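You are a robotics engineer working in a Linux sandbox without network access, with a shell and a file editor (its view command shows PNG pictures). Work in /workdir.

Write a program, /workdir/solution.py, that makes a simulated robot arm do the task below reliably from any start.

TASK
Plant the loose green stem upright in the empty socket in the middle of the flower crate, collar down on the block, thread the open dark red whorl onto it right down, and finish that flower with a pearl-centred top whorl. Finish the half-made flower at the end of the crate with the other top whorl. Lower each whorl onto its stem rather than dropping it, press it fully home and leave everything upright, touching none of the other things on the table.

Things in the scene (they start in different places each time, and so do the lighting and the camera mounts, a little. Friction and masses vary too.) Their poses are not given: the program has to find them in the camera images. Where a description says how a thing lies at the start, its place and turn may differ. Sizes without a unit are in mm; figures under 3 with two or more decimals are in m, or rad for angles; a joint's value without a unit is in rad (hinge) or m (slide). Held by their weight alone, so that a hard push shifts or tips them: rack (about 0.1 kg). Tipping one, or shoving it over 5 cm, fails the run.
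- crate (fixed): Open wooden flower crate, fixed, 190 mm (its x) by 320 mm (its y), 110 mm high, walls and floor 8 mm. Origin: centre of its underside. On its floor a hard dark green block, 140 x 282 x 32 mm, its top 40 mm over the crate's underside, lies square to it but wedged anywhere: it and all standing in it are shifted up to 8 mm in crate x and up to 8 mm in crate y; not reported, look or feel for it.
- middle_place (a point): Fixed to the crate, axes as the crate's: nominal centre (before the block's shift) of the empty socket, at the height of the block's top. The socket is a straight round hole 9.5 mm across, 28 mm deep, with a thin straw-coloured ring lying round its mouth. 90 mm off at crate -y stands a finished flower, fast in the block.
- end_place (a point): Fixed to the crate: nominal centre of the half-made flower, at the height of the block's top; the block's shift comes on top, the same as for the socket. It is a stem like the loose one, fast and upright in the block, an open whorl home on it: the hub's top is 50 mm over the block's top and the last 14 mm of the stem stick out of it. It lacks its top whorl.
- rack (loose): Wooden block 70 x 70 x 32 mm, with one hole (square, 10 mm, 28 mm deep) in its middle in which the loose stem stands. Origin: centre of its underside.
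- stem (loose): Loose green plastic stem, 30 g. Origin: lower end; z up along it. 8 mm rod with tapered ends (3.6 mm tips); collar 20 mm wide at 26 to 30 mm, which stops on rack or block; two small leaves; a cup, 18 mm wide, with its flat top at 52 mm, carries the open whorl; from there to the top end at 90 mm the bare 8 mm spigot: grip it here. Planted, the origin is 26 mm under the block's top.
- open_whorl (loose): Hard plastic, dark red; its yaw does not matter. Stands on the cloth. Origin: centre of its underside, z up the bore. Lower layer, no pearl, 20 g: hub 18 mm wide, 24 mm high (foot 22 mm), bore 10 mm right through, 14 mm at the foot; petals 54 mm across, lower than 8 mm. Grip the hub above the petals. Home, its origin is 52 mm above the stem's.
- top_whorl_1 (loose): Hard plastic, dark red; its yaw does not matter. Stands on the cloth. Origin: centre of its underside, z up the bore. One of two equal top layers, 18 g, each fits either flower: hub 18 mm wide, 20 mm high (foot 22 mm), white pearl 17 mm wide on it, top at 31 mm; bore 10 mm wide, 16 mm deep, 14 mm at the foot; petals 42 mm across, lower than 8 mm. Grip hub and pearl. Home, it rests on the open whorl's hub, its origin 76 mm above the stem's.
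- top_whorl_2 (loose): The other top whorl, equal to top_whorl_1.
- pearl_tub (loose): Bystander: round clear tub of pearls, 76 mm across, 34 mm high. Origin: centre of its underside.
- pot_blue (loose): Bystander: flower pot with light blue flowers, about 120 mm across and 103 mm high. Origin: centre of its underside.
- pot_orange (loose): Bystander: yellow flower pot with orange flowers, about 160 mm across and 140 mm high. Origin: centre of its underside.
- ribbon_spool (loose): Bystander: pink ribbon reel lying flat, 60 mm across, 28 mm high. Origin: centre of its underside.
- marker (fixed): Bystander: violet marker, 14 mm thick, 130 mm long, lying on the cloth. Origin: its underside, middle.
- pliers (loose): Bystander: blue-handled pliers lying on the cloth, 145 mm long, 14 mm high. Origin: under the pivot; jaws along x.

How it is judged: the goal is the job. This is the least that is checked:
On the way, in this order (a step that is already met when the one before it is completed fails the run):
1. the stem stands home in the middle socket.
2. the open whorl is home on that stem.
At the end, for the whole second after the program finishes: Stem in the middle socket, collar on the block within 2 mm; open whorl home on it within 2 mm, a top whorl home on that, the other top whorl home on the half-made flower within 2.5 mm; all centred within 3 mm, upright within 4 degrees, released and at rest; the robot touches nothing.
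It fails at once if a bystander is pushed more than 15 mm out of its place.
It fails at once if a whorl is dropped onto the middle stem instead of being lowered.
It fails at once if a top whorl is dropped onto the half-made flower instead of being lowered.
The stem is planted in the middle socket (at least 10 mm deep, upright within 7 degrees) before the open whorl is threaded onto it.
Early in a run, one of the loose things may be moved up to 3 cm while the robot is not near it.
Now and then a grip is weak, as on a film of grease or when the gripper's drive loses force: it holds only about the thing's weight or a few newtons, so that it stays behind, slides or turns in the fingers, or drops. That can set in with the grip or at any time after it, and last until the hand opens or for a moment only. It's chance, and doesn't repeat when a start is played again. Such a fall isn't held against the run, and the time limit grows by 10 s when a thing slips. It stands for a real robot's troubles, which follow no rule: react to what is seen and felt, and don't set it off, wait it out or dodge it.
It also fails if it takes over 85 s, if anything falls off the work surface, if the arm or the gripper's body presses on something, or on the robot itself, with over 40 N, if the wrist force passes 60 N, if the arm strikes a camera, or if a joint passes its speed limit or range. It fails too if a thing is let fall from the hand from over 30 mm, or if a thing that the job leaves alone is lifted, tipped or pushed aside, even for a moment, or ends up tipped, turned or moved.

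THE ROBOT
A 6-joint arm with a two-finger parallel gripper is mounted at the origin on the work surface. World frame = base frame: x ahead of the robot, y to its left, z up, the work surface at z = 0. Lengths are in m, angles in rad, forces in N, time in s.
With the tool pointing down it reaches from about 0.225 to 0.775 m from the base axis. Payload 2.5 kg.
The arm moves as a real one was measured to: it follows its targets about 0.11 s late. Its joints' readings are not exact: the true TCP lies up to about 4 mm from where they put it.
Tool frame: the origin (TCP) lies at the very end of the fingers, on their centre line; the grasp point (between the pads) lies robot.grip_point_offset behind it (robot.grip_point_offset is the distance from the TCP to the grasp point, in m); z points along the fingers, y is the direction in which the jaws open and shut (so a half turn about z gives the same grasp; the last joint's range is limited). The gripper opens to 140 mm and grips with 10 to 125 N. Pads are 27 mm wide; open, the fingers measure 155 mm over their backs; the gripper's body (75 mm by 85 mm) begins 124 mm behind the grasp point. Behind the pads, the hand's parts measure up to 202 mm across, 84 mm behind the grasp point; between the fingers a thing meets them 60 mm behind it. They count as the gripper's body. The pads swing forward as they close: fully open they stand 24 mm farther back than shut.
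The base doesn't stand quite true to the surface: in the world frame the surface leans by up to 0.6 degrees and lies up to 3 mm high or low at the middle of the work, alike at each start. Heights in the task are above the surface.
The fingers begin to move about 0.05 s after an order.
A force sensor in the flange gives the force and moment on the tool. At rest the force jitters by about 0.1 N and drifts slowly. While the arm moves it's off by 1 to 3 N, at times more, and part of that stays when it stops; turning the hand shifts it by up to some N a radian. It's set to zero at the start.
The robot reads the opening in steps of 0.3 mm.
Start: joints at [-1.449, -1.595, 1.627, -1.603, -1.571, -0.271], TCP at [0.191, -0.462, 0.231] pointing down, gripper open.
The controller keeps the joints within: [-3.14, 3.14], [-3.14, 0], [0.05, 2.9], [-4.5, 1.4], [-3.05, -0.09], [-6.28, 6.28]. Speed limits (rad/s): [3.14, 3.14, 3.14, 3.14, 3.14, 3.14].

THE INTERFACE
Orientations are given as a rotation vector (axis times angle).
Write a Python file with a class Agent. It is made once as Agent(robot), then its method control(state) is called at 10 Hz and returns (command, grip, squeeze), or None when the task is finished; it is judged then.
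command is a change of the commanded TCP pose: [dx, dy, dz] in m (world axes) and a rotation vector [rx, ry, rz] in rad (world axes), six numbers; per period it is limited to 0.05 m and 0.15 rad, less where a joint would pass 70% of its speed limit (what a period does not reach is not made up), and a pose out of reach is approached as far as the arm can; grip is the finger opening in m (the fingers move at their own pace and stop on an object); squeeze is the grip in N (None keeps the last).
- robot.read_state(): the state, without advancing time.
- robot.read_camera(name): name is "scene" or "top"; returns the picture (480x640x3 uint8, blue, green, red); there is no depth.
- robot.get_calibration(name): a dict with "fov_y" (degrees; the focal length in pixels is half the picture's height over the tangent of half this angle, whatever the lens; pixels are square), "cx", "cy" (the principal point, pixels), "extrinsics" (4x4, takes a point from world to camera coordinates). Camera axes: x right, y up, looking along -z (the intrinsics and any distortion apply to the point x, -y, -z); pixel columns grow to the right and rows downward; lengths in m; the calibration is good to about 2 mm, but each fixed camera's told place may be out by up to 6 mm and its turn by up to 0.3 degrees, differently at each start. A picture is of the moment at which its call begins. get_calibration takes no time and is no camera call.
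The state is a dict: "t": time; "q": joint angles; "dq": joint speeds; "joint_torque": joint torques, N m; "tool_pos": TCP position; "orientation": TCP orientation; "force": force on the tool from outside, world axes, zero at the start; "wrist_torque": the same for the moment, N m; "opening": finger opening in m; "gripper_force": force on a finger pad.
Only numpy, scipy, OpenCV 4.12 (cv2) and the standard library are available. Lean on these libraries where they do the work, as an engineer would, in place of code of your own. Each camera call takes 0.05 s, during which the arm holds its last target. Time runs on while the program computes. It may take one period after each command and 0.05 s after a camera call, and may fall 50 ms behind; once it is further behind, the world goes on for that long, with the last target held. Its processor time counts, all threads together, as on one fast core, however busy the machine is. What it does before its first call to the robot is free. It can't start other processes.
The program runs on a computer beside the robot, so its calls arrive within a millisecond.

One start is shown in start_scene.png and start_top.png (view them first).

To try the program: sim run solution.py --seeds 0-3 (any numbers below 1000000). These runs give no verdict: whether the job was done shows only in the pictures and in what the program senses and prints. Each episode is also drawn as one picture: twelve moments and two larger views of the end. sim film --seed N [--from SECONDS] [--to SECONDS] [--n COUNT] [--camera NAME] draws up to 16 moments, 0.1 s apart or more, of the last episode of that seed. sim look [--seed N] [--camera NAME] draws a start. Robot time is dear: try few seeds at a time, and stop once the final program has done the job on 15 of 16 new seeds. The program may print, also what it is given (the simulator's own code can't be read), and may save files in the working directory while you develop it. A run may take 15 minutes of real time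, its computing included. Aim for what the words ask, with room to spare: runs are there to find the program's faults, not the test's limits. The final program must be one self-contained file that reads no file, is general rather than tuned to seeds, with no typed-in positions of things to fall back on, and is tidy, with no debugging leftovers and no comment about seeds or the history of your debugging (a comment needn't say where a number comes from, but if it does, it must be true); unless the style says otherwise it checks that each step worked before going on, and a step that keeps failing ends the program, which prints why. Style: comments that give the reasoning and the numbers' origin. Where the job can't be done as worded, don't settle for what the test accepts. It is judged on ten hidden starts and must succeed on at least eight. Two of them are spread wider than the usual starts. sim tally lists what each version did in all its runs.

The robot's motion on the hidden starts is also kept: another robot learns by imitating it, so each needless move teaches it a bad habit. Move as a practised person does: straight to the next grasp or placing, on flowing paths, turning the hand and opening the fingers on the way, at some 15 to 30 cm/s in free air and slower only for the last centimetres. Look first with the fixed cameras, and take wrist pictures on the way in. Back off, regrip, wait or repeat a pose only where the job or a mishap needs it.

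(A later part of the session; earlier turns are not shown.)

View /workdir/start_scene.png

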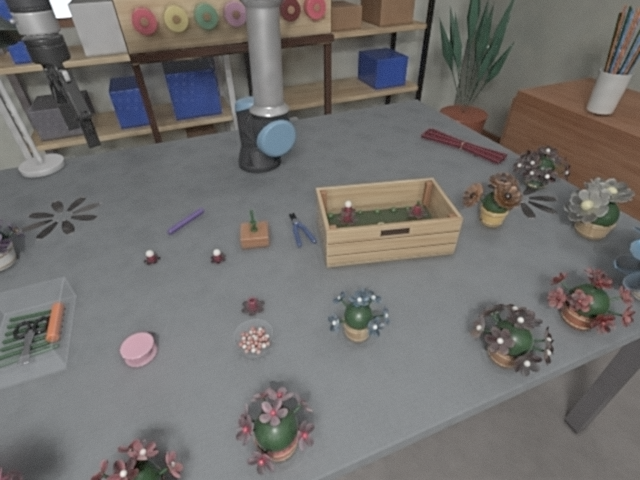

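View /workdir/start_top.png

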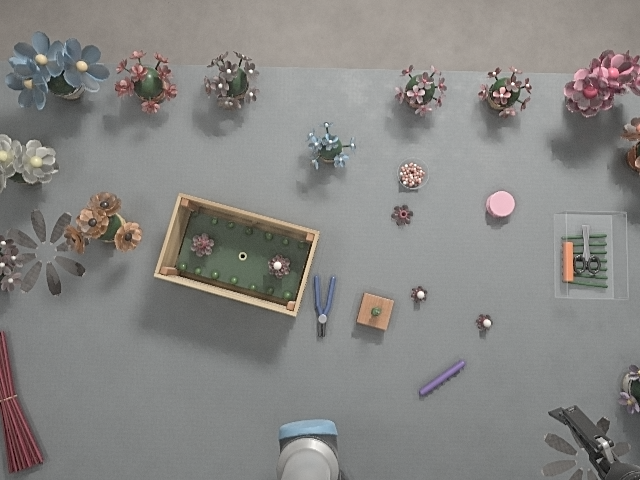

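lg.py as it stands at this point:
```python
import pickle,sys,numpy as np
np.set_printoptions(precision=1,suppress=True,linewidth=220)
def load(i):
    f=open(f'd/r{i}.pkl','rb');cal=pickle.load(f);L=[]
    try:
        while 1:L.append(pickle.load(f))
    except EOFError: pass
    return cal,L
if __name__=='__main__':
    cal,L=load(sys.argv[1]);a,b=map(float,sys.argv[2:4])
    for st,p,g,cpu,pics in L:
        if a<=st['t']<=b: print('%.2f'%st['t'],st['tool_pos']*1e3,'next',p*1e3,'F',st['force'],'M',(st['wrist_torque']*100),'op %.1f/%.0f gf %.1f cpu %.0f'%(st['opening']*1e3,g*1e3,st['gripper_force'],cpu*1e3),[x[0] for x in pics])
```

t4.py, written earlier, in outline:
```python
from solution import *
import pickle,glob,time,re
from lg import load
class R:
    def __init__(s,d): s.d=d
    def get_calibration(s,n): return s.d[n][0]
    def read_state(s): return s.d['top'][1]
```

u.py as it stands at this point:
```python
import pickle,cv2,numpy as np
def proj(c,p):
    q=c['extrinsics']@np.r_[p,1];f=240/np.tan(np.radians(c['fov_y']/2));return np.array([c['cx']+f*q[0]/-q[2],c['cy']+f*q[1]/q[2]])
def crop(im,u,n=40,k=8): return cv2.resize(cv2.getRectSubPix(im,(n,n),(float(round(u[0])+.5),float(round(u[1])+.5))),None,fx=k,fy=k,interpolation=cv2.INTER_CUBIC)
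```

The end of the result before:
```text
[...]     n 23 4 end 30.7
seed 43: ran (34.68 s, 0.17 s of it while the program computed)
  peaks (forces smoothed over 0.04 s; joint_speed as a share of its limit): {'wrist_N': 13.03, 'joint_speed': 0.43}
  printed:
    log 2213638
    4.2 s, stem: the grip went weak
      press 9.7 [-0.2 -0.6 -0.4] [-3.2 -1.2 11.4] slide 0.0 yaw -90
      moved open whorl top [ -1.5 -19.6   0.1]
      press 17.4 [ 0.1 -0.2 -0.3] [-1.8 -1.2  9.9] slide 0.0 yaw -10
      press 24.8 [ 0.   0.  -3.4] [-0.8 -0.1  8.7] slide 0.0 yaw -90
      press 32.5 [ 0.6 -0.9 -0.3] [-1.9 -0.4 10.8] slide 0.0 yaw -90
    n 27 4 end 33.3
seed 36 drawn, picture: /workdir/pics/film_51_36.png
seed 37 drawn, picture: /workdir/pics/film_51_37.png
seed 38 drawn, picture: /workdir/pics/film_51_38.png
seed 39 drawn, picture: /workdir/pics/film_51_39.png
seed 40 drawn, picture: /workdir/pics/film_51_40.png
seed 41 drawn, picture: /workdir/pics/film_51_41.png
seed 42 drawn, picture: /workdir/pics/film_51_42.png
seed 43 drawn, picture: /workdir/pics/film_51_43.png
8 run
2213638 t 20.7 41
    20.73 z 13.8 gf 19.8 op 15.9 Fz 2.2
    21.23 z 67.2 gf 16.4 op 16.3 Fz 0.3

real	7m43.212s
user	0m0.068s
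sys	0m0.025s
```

```bash
cd /workdir; python3 lg.py 2213259 22.3 29 | cut -c1-160; python3 - <<'E'
from t4 import *
from u import crop
cal,L=load('2213259');P=[p for l in L for p in l[4]]
w=World(R({p[0]:(cal[p[0]],p[1],p[2]) for p in P[:2]}))
u=w.scene.project(w.half_flower.place+UP*.03)
t=crop(P[0][2],w.half_flower.pixel,50,8);cv2.circle(t,tuple(((w.half_flower.pixel-np.round(w.half_flower.pixel)-.5+25)*8).astype(int)),3,(0,255,0),-1)
cv2.imwrite('m.png',np.hstack([t,crop(P[1][2],u,50,8),crop(P[-1][2],u,50,8),crop(P[-2][2],w.scene.project(w.loose['top whorl 2'].place),50,8)]))
print((w.half_flower.place+w.finished_flower.place-2*w.socket.place)*1e3)
E
```

View /workdir/m.png

```text
22.35 [609.4 180.3 101.1] next [608.9 180.4 101.1] F [-0.4 -1.6 10.1] M [-32.7  12.4   1.2] op 15.9/38 gf 20.4 cpu 1 []
22.45 [609.1 180.4 100.5] next [608.9 180.4 104.5] F [ 0.1 -0.9 -0.6] M [1.6 5.3 2. ] op 25.8/38 gf 0.0 cpu 96 ['top']
22.60 [608.8 180.4 101.7] next [608.9 180.4 114.2] F [ 0.1 -1.  -0.9] M [3.3 0.5 1.8] op 38.0/38 gf 0.0 cpu 0 []
22.70 [608.7 180.4 105.6] next [608.9 180.2 130.3] F [ 0.6 -0.5  0. ] M [-0.7  3.5  1.5] op 38.0/38 gf 0.0 cpu 1 []
22.80 [608.7 180.3 115.3] next [609.5 174.1 146.1] F [ 0.5  0.1 -1.6] M [-0.3  3.2  1. ] op 38.0/38 gf 0.0 cpu 0 []
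22.90 [609.  179.  130.1] next [610.9 159.2 156.4] F [-1.6  0.6 -0.8] M [ 9.3 -0.2  1.2] op 38.0/38 gf 0.0 cpu 0 []
23.00 [609.9 172.3 144.9] next [613.1 135.4 160.8] F [0.7 0.5 0.3] M [14.   3.9  0.7] op 38.0/38 gf 0.0 cpu 1 []
23.10 [611.4 157.5 155.1] next [615.8 106.7 161. ] F [-0.4  1.9  1.1] M [15.7  0.8 -0.6] op 38.0/38 gf 0.0 cpu 0 []
23.20 [613.6 134.6 159.9] next [618.5  78.  161. ] F [-1.2  0.6  1.9] M [10.2  2.1  0.8] op 38.0/38 gf 0.0 cpu 0 []
23.30 [616.2 107.  160.9] next [621.2  49.2 161. ] F [0.2 0.7 0.8] M [2.6 2.  2.6] op 38.0/38 gf 0.0 cpu 1 []
23.40 [618.8  78.3 161. ] next [623.9  20.4 161. ] F [ 0.5 -0.7  0.3] M [ 0.4 -0.2  0.3] op 38.0/38 gf 0.0 cpu 0 []
23.50 [621.5  49.6 161. ] next [626.6  -8.4 160.8] F [-0.3 -1.3 -0.4] M [1.6 1.7 3. ] op 38.0/38 gf 0.0 cpu 0 []
23.60 [624.2  20.8 161. ] next [629.3 -37.  158.7] F [-1.7  0.3 -0. ] M [ 1.9 -0.5  2.1] op 38.0/38 gf 0.0 cpu 0 []
23.70 [627.   -7.9 160.5] next [632.  -65.4 154.1] F [-1.6  1.2 -0.6] M [-0.5  1.2 -0.3] op 38.0/38 gf 0.0 cpu 1 []
23.80 [629.7 -36.6 158.3] next [634.6 -93.  145.9] F [0.  0.9 1. ] M [-0.7  0.8  0.2] op 38.0/38 gf 0.0 cpu 34 ['scene']
23.95 [632.6 -68.8 152.8] next [ 637.  -118.7  133. ] F [0.3 1.4 1.5] M [22.9  1.1  1.7] op 38.0/38 gf 0.0 cpu 0 []
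24.05 [635.1 -92.7 145.1] next [ 639.1 -140.6  114.5] F [0.1 0.7 1.1] M [3.7 1.6 2.8] op 38.0/38 gf 0.0 cpu 0 []
24.15 [ 637.4 -117.6  132.1] next [ 640.6 -156.6   90.6] F [0.5 0.2 1. ] M [-4.3  2.6  0.2] op 38.0/38 gf 0.0 cpu 0 []
24.25 [ 639.5 -139.2  113.7] next [ 641.4 -165.5   63.9] F [ 1.7 -0.6  0.5] M [-11.    0.6   0.9] op 38.0/38 gf 0.0 cpu 1 []
24.35 [ 640.9 -155.1   90.3] next [ 641.7 -168.2   41.3] F [ 1.5 -2.1  0.7] M [-12.2   3.1   1.7] op 38.0/38 gf 0.0 cpu 0 []
24.45 [ 641.5 -164.2   64.8] next [ 641.7 -168.5   25.1] F [-0.9 -2.5 -0.5] M [-7.9  1.   2.9] op 38.0/38 gf 0.0 cpu 0 []
24.55 [ 641.6 -167.6   42.7] next [ 641.7 -168.5   15.4] F [ 0.9 -1.  -0.5] M [-6.5 -1.1 -0.4] op 38.0/38 gf 0.0 cpu 0 []
24.65 [ 641.5 -168.3   26.5] next [ 641.7 -168.5   12.1] F [-0.2 -0.4 -1.6] M [1.5 2.1 3. ] op 38.0/38 gf 0.0 cpu 0 []
24.75 [ 641.5 -168.4   16.8] next [ 641.7 -168.5   12.1] F [-0.7 -0.   0.5] M [0.2 0.5 1. ] op 38.0/0 gf 0.0 cpu 0 []
24.85 [ 641.5 -168.4   12.8] next [ 641.7 -168.5   12.1] F [ 0.  -0.5 -1.1] M [0.5 0.7 1.8] op 28.1/0 gf 0.0 cpu 1 []
24.95 [ 641.7 -168.5   12.2] next [ 641.7 -168.5   15.4] F [-0.4 -0.3  1.1] M [ 4.3 10.6  0.9] op 15.6/0 gf 20.1 cpu 4 []
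25.05 [ 641.6 -168.5   12.7] next [ 641.7 -168.5   25.2] F [-0.  -0.5 -1.4] M [ 2.3 -1.5  1.8] op 15.6/0 gf 20.0 cpu 0 []
25.15 [ 641.5 -168.4   16.5] next [ 641.7 -168.5   41.5] F [ 0.3 -1.3 -1.8] M [2.7 0.9 2.5] op 15.6/0 gf 20.0 cpu 0 []
25.25 [ 641.5 -168.4   26.2] next [ 641.7 -166.4   64.1] F [ 0.1 -1.4 -0.9] M [0.8 1.4 1.5] op 15.6/0 gf 20.0 cpu 0 []
25.35 [ 641.6 -168.    42.4] next [ 641.3 -156.7   90.6] F [-0.6 -0.5 -1.5] M [-1.4 -0.8  1.7] op 15.6/0 gf 20.0 cpu 2 []
25.45 [ 641.6 -164.9   64.5] next [ 640.8 -138.6  113.1] F [-0.5 -1.1 -1.3] M [-13.1   0.6   1.1] op 15.6/0 gf 20.0 cpu 0 []
25.55 [ 641.6 -155.2   89.5] next [ 640.  -115.   129.7] F [-0.5 -2.5 -2.7] M [-14.8  -2.8   2.5] op 15.6/0 gf 20.0 cpu 3 []
25.65 [ 641.2 -137.8  111.6] next [639.2 -88.4 141.1] F [-1.5 -1.7  0.1] M [-8.3 -3.2  1.8] op 15.6/0 gf 20.0 cpu 0 []
25.75 [ 640.5 -114.7  128.4] next [638.3 -60.5 148.8] F [-0.6 -1.9  0.3] M [-3.6 -3.   3.1] op 15.6/0 gf 20.0 cpu 0 []
25.85 [639.6 -88.5 140.2] next [637.4 -32.  153.7] F [-0.1 -0.4 -0.7] M [-2.3  2.4  3. ] op 15.6/0 gf 20.0 cpu 0 []
25.95 [638.7 -60.7 148.1] next [636.4  -3.2 156.5] F [-1.  -1.3  0.6] M [-0.8  1.2  1.9] op 15.6/0 gf 20.0 cpu 0 []
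26.05 [637.8 -32.3 153.2] next [635.5  25.7 157.8] F [ 0.1 -1.6  0.7] M [1.7 2.1 3. ] op 15.6/0 gf 20.0 cpu 0 []
26.15 [636.9  -3.5 156.2] next [634.6  54.6 158. ] F [ 0.3 -0.5 -0. ] M [ 2.8 -1.5  3.5] op 15.6/0 gf 20.0 cpu 0 []
26.25 [635.9  25.3 157.6] next [633.7  83.6 158. ] F [-0.3 -1.8 -0.7] M [3.3 3.3 3.9] op 15.6/0 gf 20.0 cpu 0 []
26.35 [635.   54.3 158. ] next [632.7 112.5 158. ] F [-0.5 -2.5 -0.8] M [1.4 0.  2.1] op 15.6/0 gf 20.0 cpu 0 []
26.45 [634.   83.2 158. ] next [631.8 141.5 158. ] F [-0.5 -0.2  0.5] M [ 0.3 -0.6  2.5] op 15.6/0 gf 20.0 cpu 0 []
26.55 [633.1 112.1 158. ] next [630.9 170.4 158. ] F [ 0.3 -2.3 -0.9] M [0.7 1.5 2.3] op 15.6/0 gf 20.0 cpu 0 []
26.65 [632.2 141.  158. ] next [630.  199.3 158. ] F [-0.1 -0.2 -0.4] M [2.3 1.6 1.9] op 15.6/0 gf 20.0 cpu 0 []
26.75 [631.3 170.  158. ] next [629.1 227.5 157.8] F [ 1.   0.1 -0.1] M [1.3 1.3 1.9] op 15.6/0 gf 20.0 cpu 0 []
26.85 [630.3 198.8 158. ] next [628.4 249.9 155. ] F [-0.4 -0.6 -0.4] M [3.2 0.6 2.5] op 15.6/0 gf 20.0 cpu 1 []
26.95 [629.4 226.  157.3] next [627.9 264.4 148.4] F [ 0.5 -0.5  0.3] M [12.5  0.5  3.6] op 15.6/0 gf 20.0 cpu 2 []
27.05 [628.7 248.  154.3] next [627.8 268.7 137.7] F [ 0.6 -1.8 -0.4] M [16.1  2.6  3.5] op 15.6/0 gf 20.0 cpu 0 []
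27.15 [628.1 262.1 147.8] next [627.8 268.7 125.3] F [-0.8 -0.3  1.5] M [19.   1.3  2.2] op 15.6/0 gf 20.0 cpu 0 []
27.25 [627.9 267.7 137.4] next [627.8 268.7 119.1] F [-1.3  0.2  0.8] M [11.   0.4  2. ] op 15.6/0 gf 20.0 cpu 0 []
27.35 [627.6 268.6 126.5] next [627.8 268.7 117.1] F [-0.9 -0.7 -1.1] M [ 1.8 -0.5  1.8] op 15.6/0 gf 20.0 cpu 2 []
27.45 [627.6 268.7 120. ] next [627.8 268.7 115.1] F [ 0.7 -0.1 -0.9] M [-0.7  3.8  0.6] op 15.6/0 gf 20.0 cpu 0 []
27.55 [627.7 268.7 117.2] next [627.8 268.7 113.1] F [ 0.4 -0.7  0.1] M [-0.4  4.3  2.1] op 15.6/0 gf 20.0 cpu 0 []
27.65 [627.7 268.7 115.1] next [627.8 268.7 111.1] F [ 0.2 -0.9  0.3] M [0.5 1.8 3.1] op 15.6/0 gf 20.0 cpu 0 []
27.75 [627.8 268.7 113.2] next [627.8 268.7 107.1] F [-0.2 -1.7  0.8] M [-31.4 -10.2   2.7] op 15.6/0 gf 20.0 cpu 0 []
27.85 [628.1 268.3 111. ] next [627.9 268.2 105.1] F [ 1.2 -4.2  1.6] M [-126.6  -46.5    0.8] op 15.6/0 gf 20.0 cpu 0 []
27.95 [628.3 268.2 108.3] next [627.9 268.2 108.3] F [-2.9 -3.1 16.3] M [-121.7  103.    -0.8] op 15.6/38 gf 21.3 cpu 2 []
28.05 [628.2 268.2 107.1] next [627.9 268.2 111. ] F [-0.6  0.2 -0.9] M [-0.4  5.4  0.6] op 25.8/38 gf 0.0 cpu 2 []
28.15 [627.9 268.2 108.3] next [627.9 268.2 118.9] F [-0.2 -0.6 -0.3] M [1.1 0.7 1.8] op 38.0/38 gf 0.0 cpu 0 []
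28.25 [627.8 268.2 111.8] next [627.9 268.2 132.2] F [-0.5 -0.2 -1.1] M [-0.2 -2.8  0.5] op 38.0/38 gf 0.0 cpu 2 []
28.35 [627.8 268.2 119.8] next [627.9 268.2 145.4] F [-0.3 -0.1 -1.4] M [1.2 0.8 1.2] op 38.0/38 gf 0.0 cpu 0 []
28.45 [627.9 268.2 132. ] next [627.9 268.2 153.3] F [-0.6  0.5 -1.1] M [-0.9 -1.9  0. ] op 38.0/38 gf 0.0 cpu 0 []
28.55 [628.1 268.3 144.3] next [627.9 268.2 156. ] F [-1.1 -0.9  0.7] M [ 2.2 -0.3  2.1] op 38.0/38 gf 0.0 cpu 0 []
28.65 [628.2 268.3 152.3] next [627.9 268.2 156. ] F [-0.9 -0.8  0.6] M [ 1.9 -4.   2.5] op 38.0/38 gf 0.0 cpu 0 []
28.75 [628.1 268.3 155.4] next [627.9 268.2 156. ] F [-0.7 -0.6 -0.1] M [ 0.6 -1.9  1.5] op 38.0/38 gf 0.0 cpu 51 ['scene']
[ 0.3  1.1 76. ]
```

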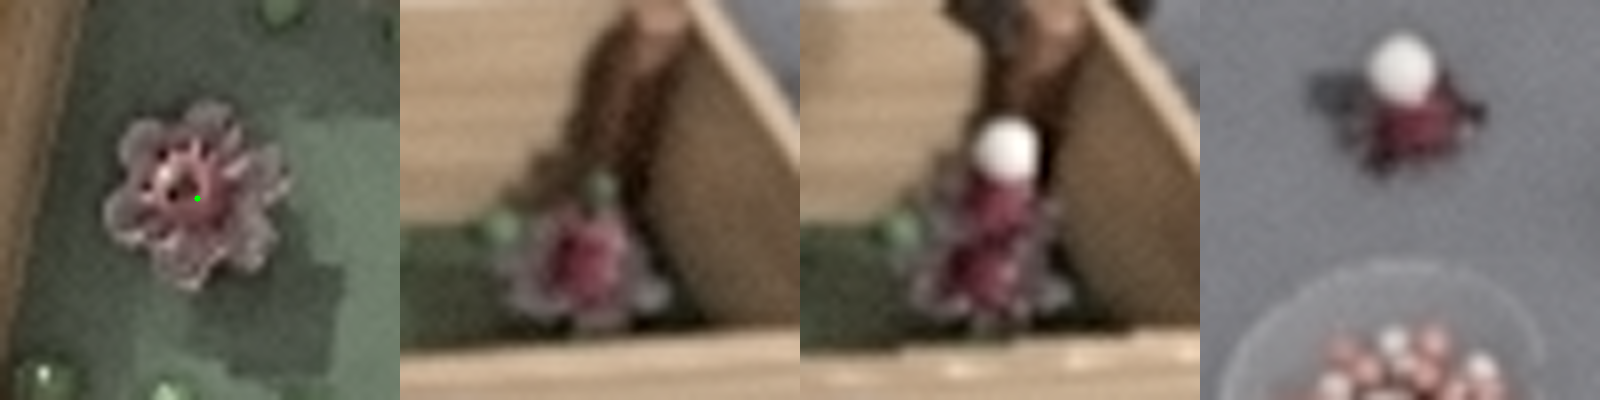

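```bash
cd /workdir; cp o.txt o1.txt; cat > rp.py <<'E'
from t4 import *
import sys
def replay(i):
    cal,L=load(i);P=[p for l in L for p in l[4]]
    w=World(R({p[0]:(cal[p[0]],p[1],p[2]) for p in P[:2]}))
    tg=None
    for l in L[1:]:
        if l[2]==0 and tg is None: tg=l[1]
        if tg is not None and l[2]>.02 and l[1][1]>w.socket.place[1]-.02: break
        for n,st,im in l[4]:
            if n!='scene': continue
            pic=Picture(w.scene,im)
            if st['opening']>.02:
                if tg is None: w.sight_fingers(pic,st)
            else:
                o=st['tool_pos']+(w.loose['stem'].place-tg)*[1,0,1]
                w.sight_fingers(pic,st,[p+o for p in STEM_MIDDLE+STEM_FOOT])
    return w,L,P
if __name__=='__main__':
  for i in re.findall(r'log (\d+)',open('o1.txt').read()):
    w,L,P=replay(i);pic=Picture(w.scene,P[-1][2]);o=[]
    for sp in (w.finished_flower,w.socket,w.half_flower):
        h=over_surface(sp.place,TOP_HOME);u,m=fit_model(pic,[PEARL],h,3,pic.white);o+=[(w.scene.locate(u,TOP_HOME)-h)[:2]*1e3,round(m,2),w.pearl_is_home(pic,h)]
    print(i,'sym',(w.half_flower.place+w.finished_flower.place-2*w.socket.place)[:2]*1e3,*o,len(w.landmarks))
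E
python3 rp.py
```

```text
2211788 sym [ 0.4 -0.4] [-1.7  0.4] 0.14 True [-1.4  1.4] 0.12 True [0.  1.7] 0.1 True 4
2211776 sym [ 0.6 -0.4] [-0.   1.1] 0.17 True [1.3 2.2] 0.2 True [2.3 0.7] 0.08 True 4
2211756 sym [0.5 0.5] [ 0.2 -0.2] 0.09 True [ 0.2 -2.3] 0.09 True [ 2.  -2.6] 0.02 True 4
2211764 sym [-0.2 -0.2] [0. 0.] 0.03 True [0.3 1.2] 0.04 True [1.8 0.8] 0.05 True 4
2213259 sym [0.3 1.1] [ 1.5 -0.2] 0.15 True [2.8 0.7] 0.15 True [ 3.9 -3.5] 0.14 False 3
2213367 sym [-0.3 -0.1] [-0.1  0.2] 0.08 True [1.8 0.5] 0.08 True [2.5 0.7] 0.03 True 4
2213396 sym [ 1.2 -0.2] [-0.2 -0.3] 0.09 True [ 0.7 -1.6] 0.08 True [ 1.7 -1.5] 0.04 True 4
2213638 sym [ 0.5 -0.6] [-0.4  0.7] 0.12 True [1.1 1.4] 0.16 True [2.9 0. ] 0.03 True 4
```

```bash
cd /workdir; cat > t10.py <<'E'
from rp import *
from u import crop
np.set_printoptions(precision=2)
T=[]
for i in re.findall(r'log (\d+)',open('o1.txt').read()):
    w,L,P=replay(i);pic=Picture(w.scene,P[-1][2]);st=P[-1][1]
    f=fit_fingers(pic,w.backdrop,st,3)
    print(i,'last fingers',f and f[0]-w.scene.project(st['tool_pos']),'tcp-aim',(st['tool_pos']-w.half_flower.place)[:2]*1e3)
    print('   lat',np.array([(u-w.scene.project(p))[0] for p,u,_ in w.sightings]))
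    print('   ver',np.array([(u-w.scene.project(p))[1] for p,u,_ in w.sightings]))
    print('   lm',*[v-w.scene.project(w.top.locate(u,h)) for u,h,v in w.landmarks])
    u=np.round(w.scene.project(w.socket.place+UP*.07));t=cv2.resize(cv2.getRectSubPix(P[-1][2],(110,56),(u[0]+.5,u[1]+.5)),None,fx=8,fy=8,interpolation=2)
    for sp in (w.finished_flower,w.socket,w.half_flower):
        for z in(.078,.1125): cv2.circle(t,tuple(((w.scene.project(over_surface(sp.place,z))-u-.5+[55,28])*8).astype(int)),2,(0,200,0),-1)
    T.append(t)
cv2.imwrite('m.png',np.vstack([np.hstack(T[i:i+2]) for i in range(0,8,2)]))
E
python3 t10.py
```

View /workdir/m.png

```text
2211788 last fingers [ 0.86 -0.6 ] tcp-aim [ 1.29 -0.83]
   lat [ 0.03  0.14  0.08 -0.15 -0.23 -0.16 -0.07  0.04  0.13  0.11  0.36  0.14 -0.01  0.06  0.01 -0.14 -0.01 -0.25]
   ver [-0.02  0.01 -0.14  0.02 -0.13 -0.15  0.01 -0.01  0.03  0.1   0.75 -0.02 -0.04  0.67  0.18  0.1  -0.44 -0.2 ]
   lm [0.17 0.2 ] [-0.1  -0.04] [-0.02 -0.54] [-0.    0.11]
2211776 last fingers [0.16 0.24] tcp-aim [ 1.49 -0.01]
   lat [-0.07 -0.01 -0.03  0.02  0.02 -0.01 -0.06  0.26  0.52  0.49  0.33 -0.76 -0.65 -0.17 -0.22 -0.08 -0.07 -0.06  0.01  0.04  0.04  0.09  0.04  0.05]
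   ver [-0.11 -0.13 -0.11 -0.07 -0.01  0.05  0.07  0.14  0.35  0.43  0.29 -0.35 -0.27  0.08  0.04 -0.14 -0.35 -0.13  0.08 -0.01  0.06 -0.06 -0.02 -0.02]
   lm [0.05 0.08] [-0.06 -0.09] [ 0.54 -0.25] [-0.37  0.51]
2211756 last fingers [-0.7  -0.68] tcp-aim [0.53 0.35]
   lat [ 0.03  0.01  0.03  0.1   0.   -0.03 -0.16 -0.21 -0.17 -0.19  0.58  0.52  0.05 -0.23 -0.01 -0.1   0.03 -0.03 -0.11 -0.11 -0.05  0.19  0.13  0.29]
   ver [ 0.16  0.06 -0.02 -0.07  0.03  0.04 -0.04  0.11  0.06 -0.07 -0.18 -0.18 -0.06 -0.82 -0.18 -0.19 -0.02  0.01  0.07  0.1   0.06  0.14  0.09  0.24]
   lm [-0.02 -0.05] [0.05 0.06] [-0.02 -0.02] [-0.01  0.01]
2211764 last fingers [ 0.14 -0.47] tcp-aim [-0.05  0.06]
   lat [ 0.06  0.08  0.01 -0.06 -0.12 -0.34 -0.31 -0.17  0.41  0.46  0.29 -0.12 -0.21 -0.2  -0.1   0.1   0.04 -0.04 -0.02  0.    0.1   0.06  0.02  0.04  0.14]
   ver [ 0.05  0.1   0.04  0.07  0.11 -0.   -0.01 -0.01 -0.14 -0.03 -0.18 -0.26 -0.24 -0.05  0.12 -0.24 -0.08  0.16  0.01  0.15  0.03  0.07  0.2  -0.07 -0.13]
   lm [ 0.02 -0.09] [0.05 0.03] [ 0.01 -0.1 ] [-0.08  0.25]
2213259 last fingers [1.13 0.44] tcp-aim [ 0.39 -0.45]
   lat [-0.19 -0.08  0.05  0.13  0.17  0.06  0.05  0.23  0.57  0.47  0.05  0.08 -0.14 -0.29 -0.4  -0.35  0.01 -0.1  -0.19 -0.02 -0.13 -0.13 -0.11 -0.01  0.11  0.24  0.47]
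   ver [-0.02 -0.12 -0.14 -0.16 -0.01 -0.05 -0.04 -0.    0.39  0.3   0.12  0.01  0.22  0.28  0.74  0.27  0.54  0.16  0.25 -0.24 -0.16 -0.14 -0.07 -0.13 -0.04 -0.41 -0.66]
   lm [-0.23 -0.  ] [ 0.12 -0.27] [0.09 0.3 ]
2213367 last fingers [ 0.51 -0.8 ] tcp-aim [ 0.22 -0.19]
   lat [ 0.12  0.05  0.   -0.05 -0.25 -0.35 -0.36  0.35  0.31  0.33 -0.21 -0.07 -0.07 -0.12 -0.08  0.12  0.04  0.   -0.    0.02  0.18]
   ver [ 0.02  0.04 -0.03 -0.    0.18  0.19  0.2  -0.05 -0.03 -0.08 -0.31 -0.32 -0.29 -0.3  -0.07  0.07 -0.03  0.21  0.27  0.12 -0.03]
   lm [ 0.01 -0.11] [0.   0.04] [ 0.05 -0.13] [-0.07  0.34]
2213396 last fingers [-0.48 -0.76] tcp-aim [0.35 0.37]
   lat [ 0.02  0.03  0.05  0.05 -0.04 -0.19 -0.21 -0.19  0.35  0.49  0.1  -0.16 -0.13 -0.12 -0.02 -0.08 -0.06 -0.02  0.09  0.04 -0.04  0.02  0.14  0.28]
   ver [ 0.07  0.03 -0.03 -0.13 -0.01 -0.07  0.02  0.05 -0.07 -0.06  0.07 -0.07 -0.15  0.13 -0.03  0.2  -0.02  0.03  0.08  0.02  0.05 -0.03 -0.13  0.01]
   lm [-0.09  0.13] [ 0.19 -0.12] [-0.12 -0.13] [0.02 0.21]
2213638 last fingers [ 0.71 -0.14] tcp-aim [ 0.66 -0.88]
   lat [ 0.02  0.09  0.07  0.13 -0.05 -0.09 -0.26 -0.16  0.05  0.19 -0.01 -0.18  0.01  0.3   0.12  0.19  0.21 -0.14 -0.23 -0.21 -0.1  -0.16 -0.15 -0.15  0.04  0.15  0.4   0.47]
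   ver [-0.    0.01 -0.09  0.    0.02  0.04  0.05 -0.14 -0.17  0.05 -0.06 -0.21 -0.37 -0.62  1.15  0.82  1.21  0.57  0.22  0.2  -0.06  0.31  0.1   0.08 -0.14 -0.23 -0.58 -0.69]
   lm [-0.06  0.17] [ 0.03 -0.17] [ 0.16 -0.18] [-0.14  0.54]
```

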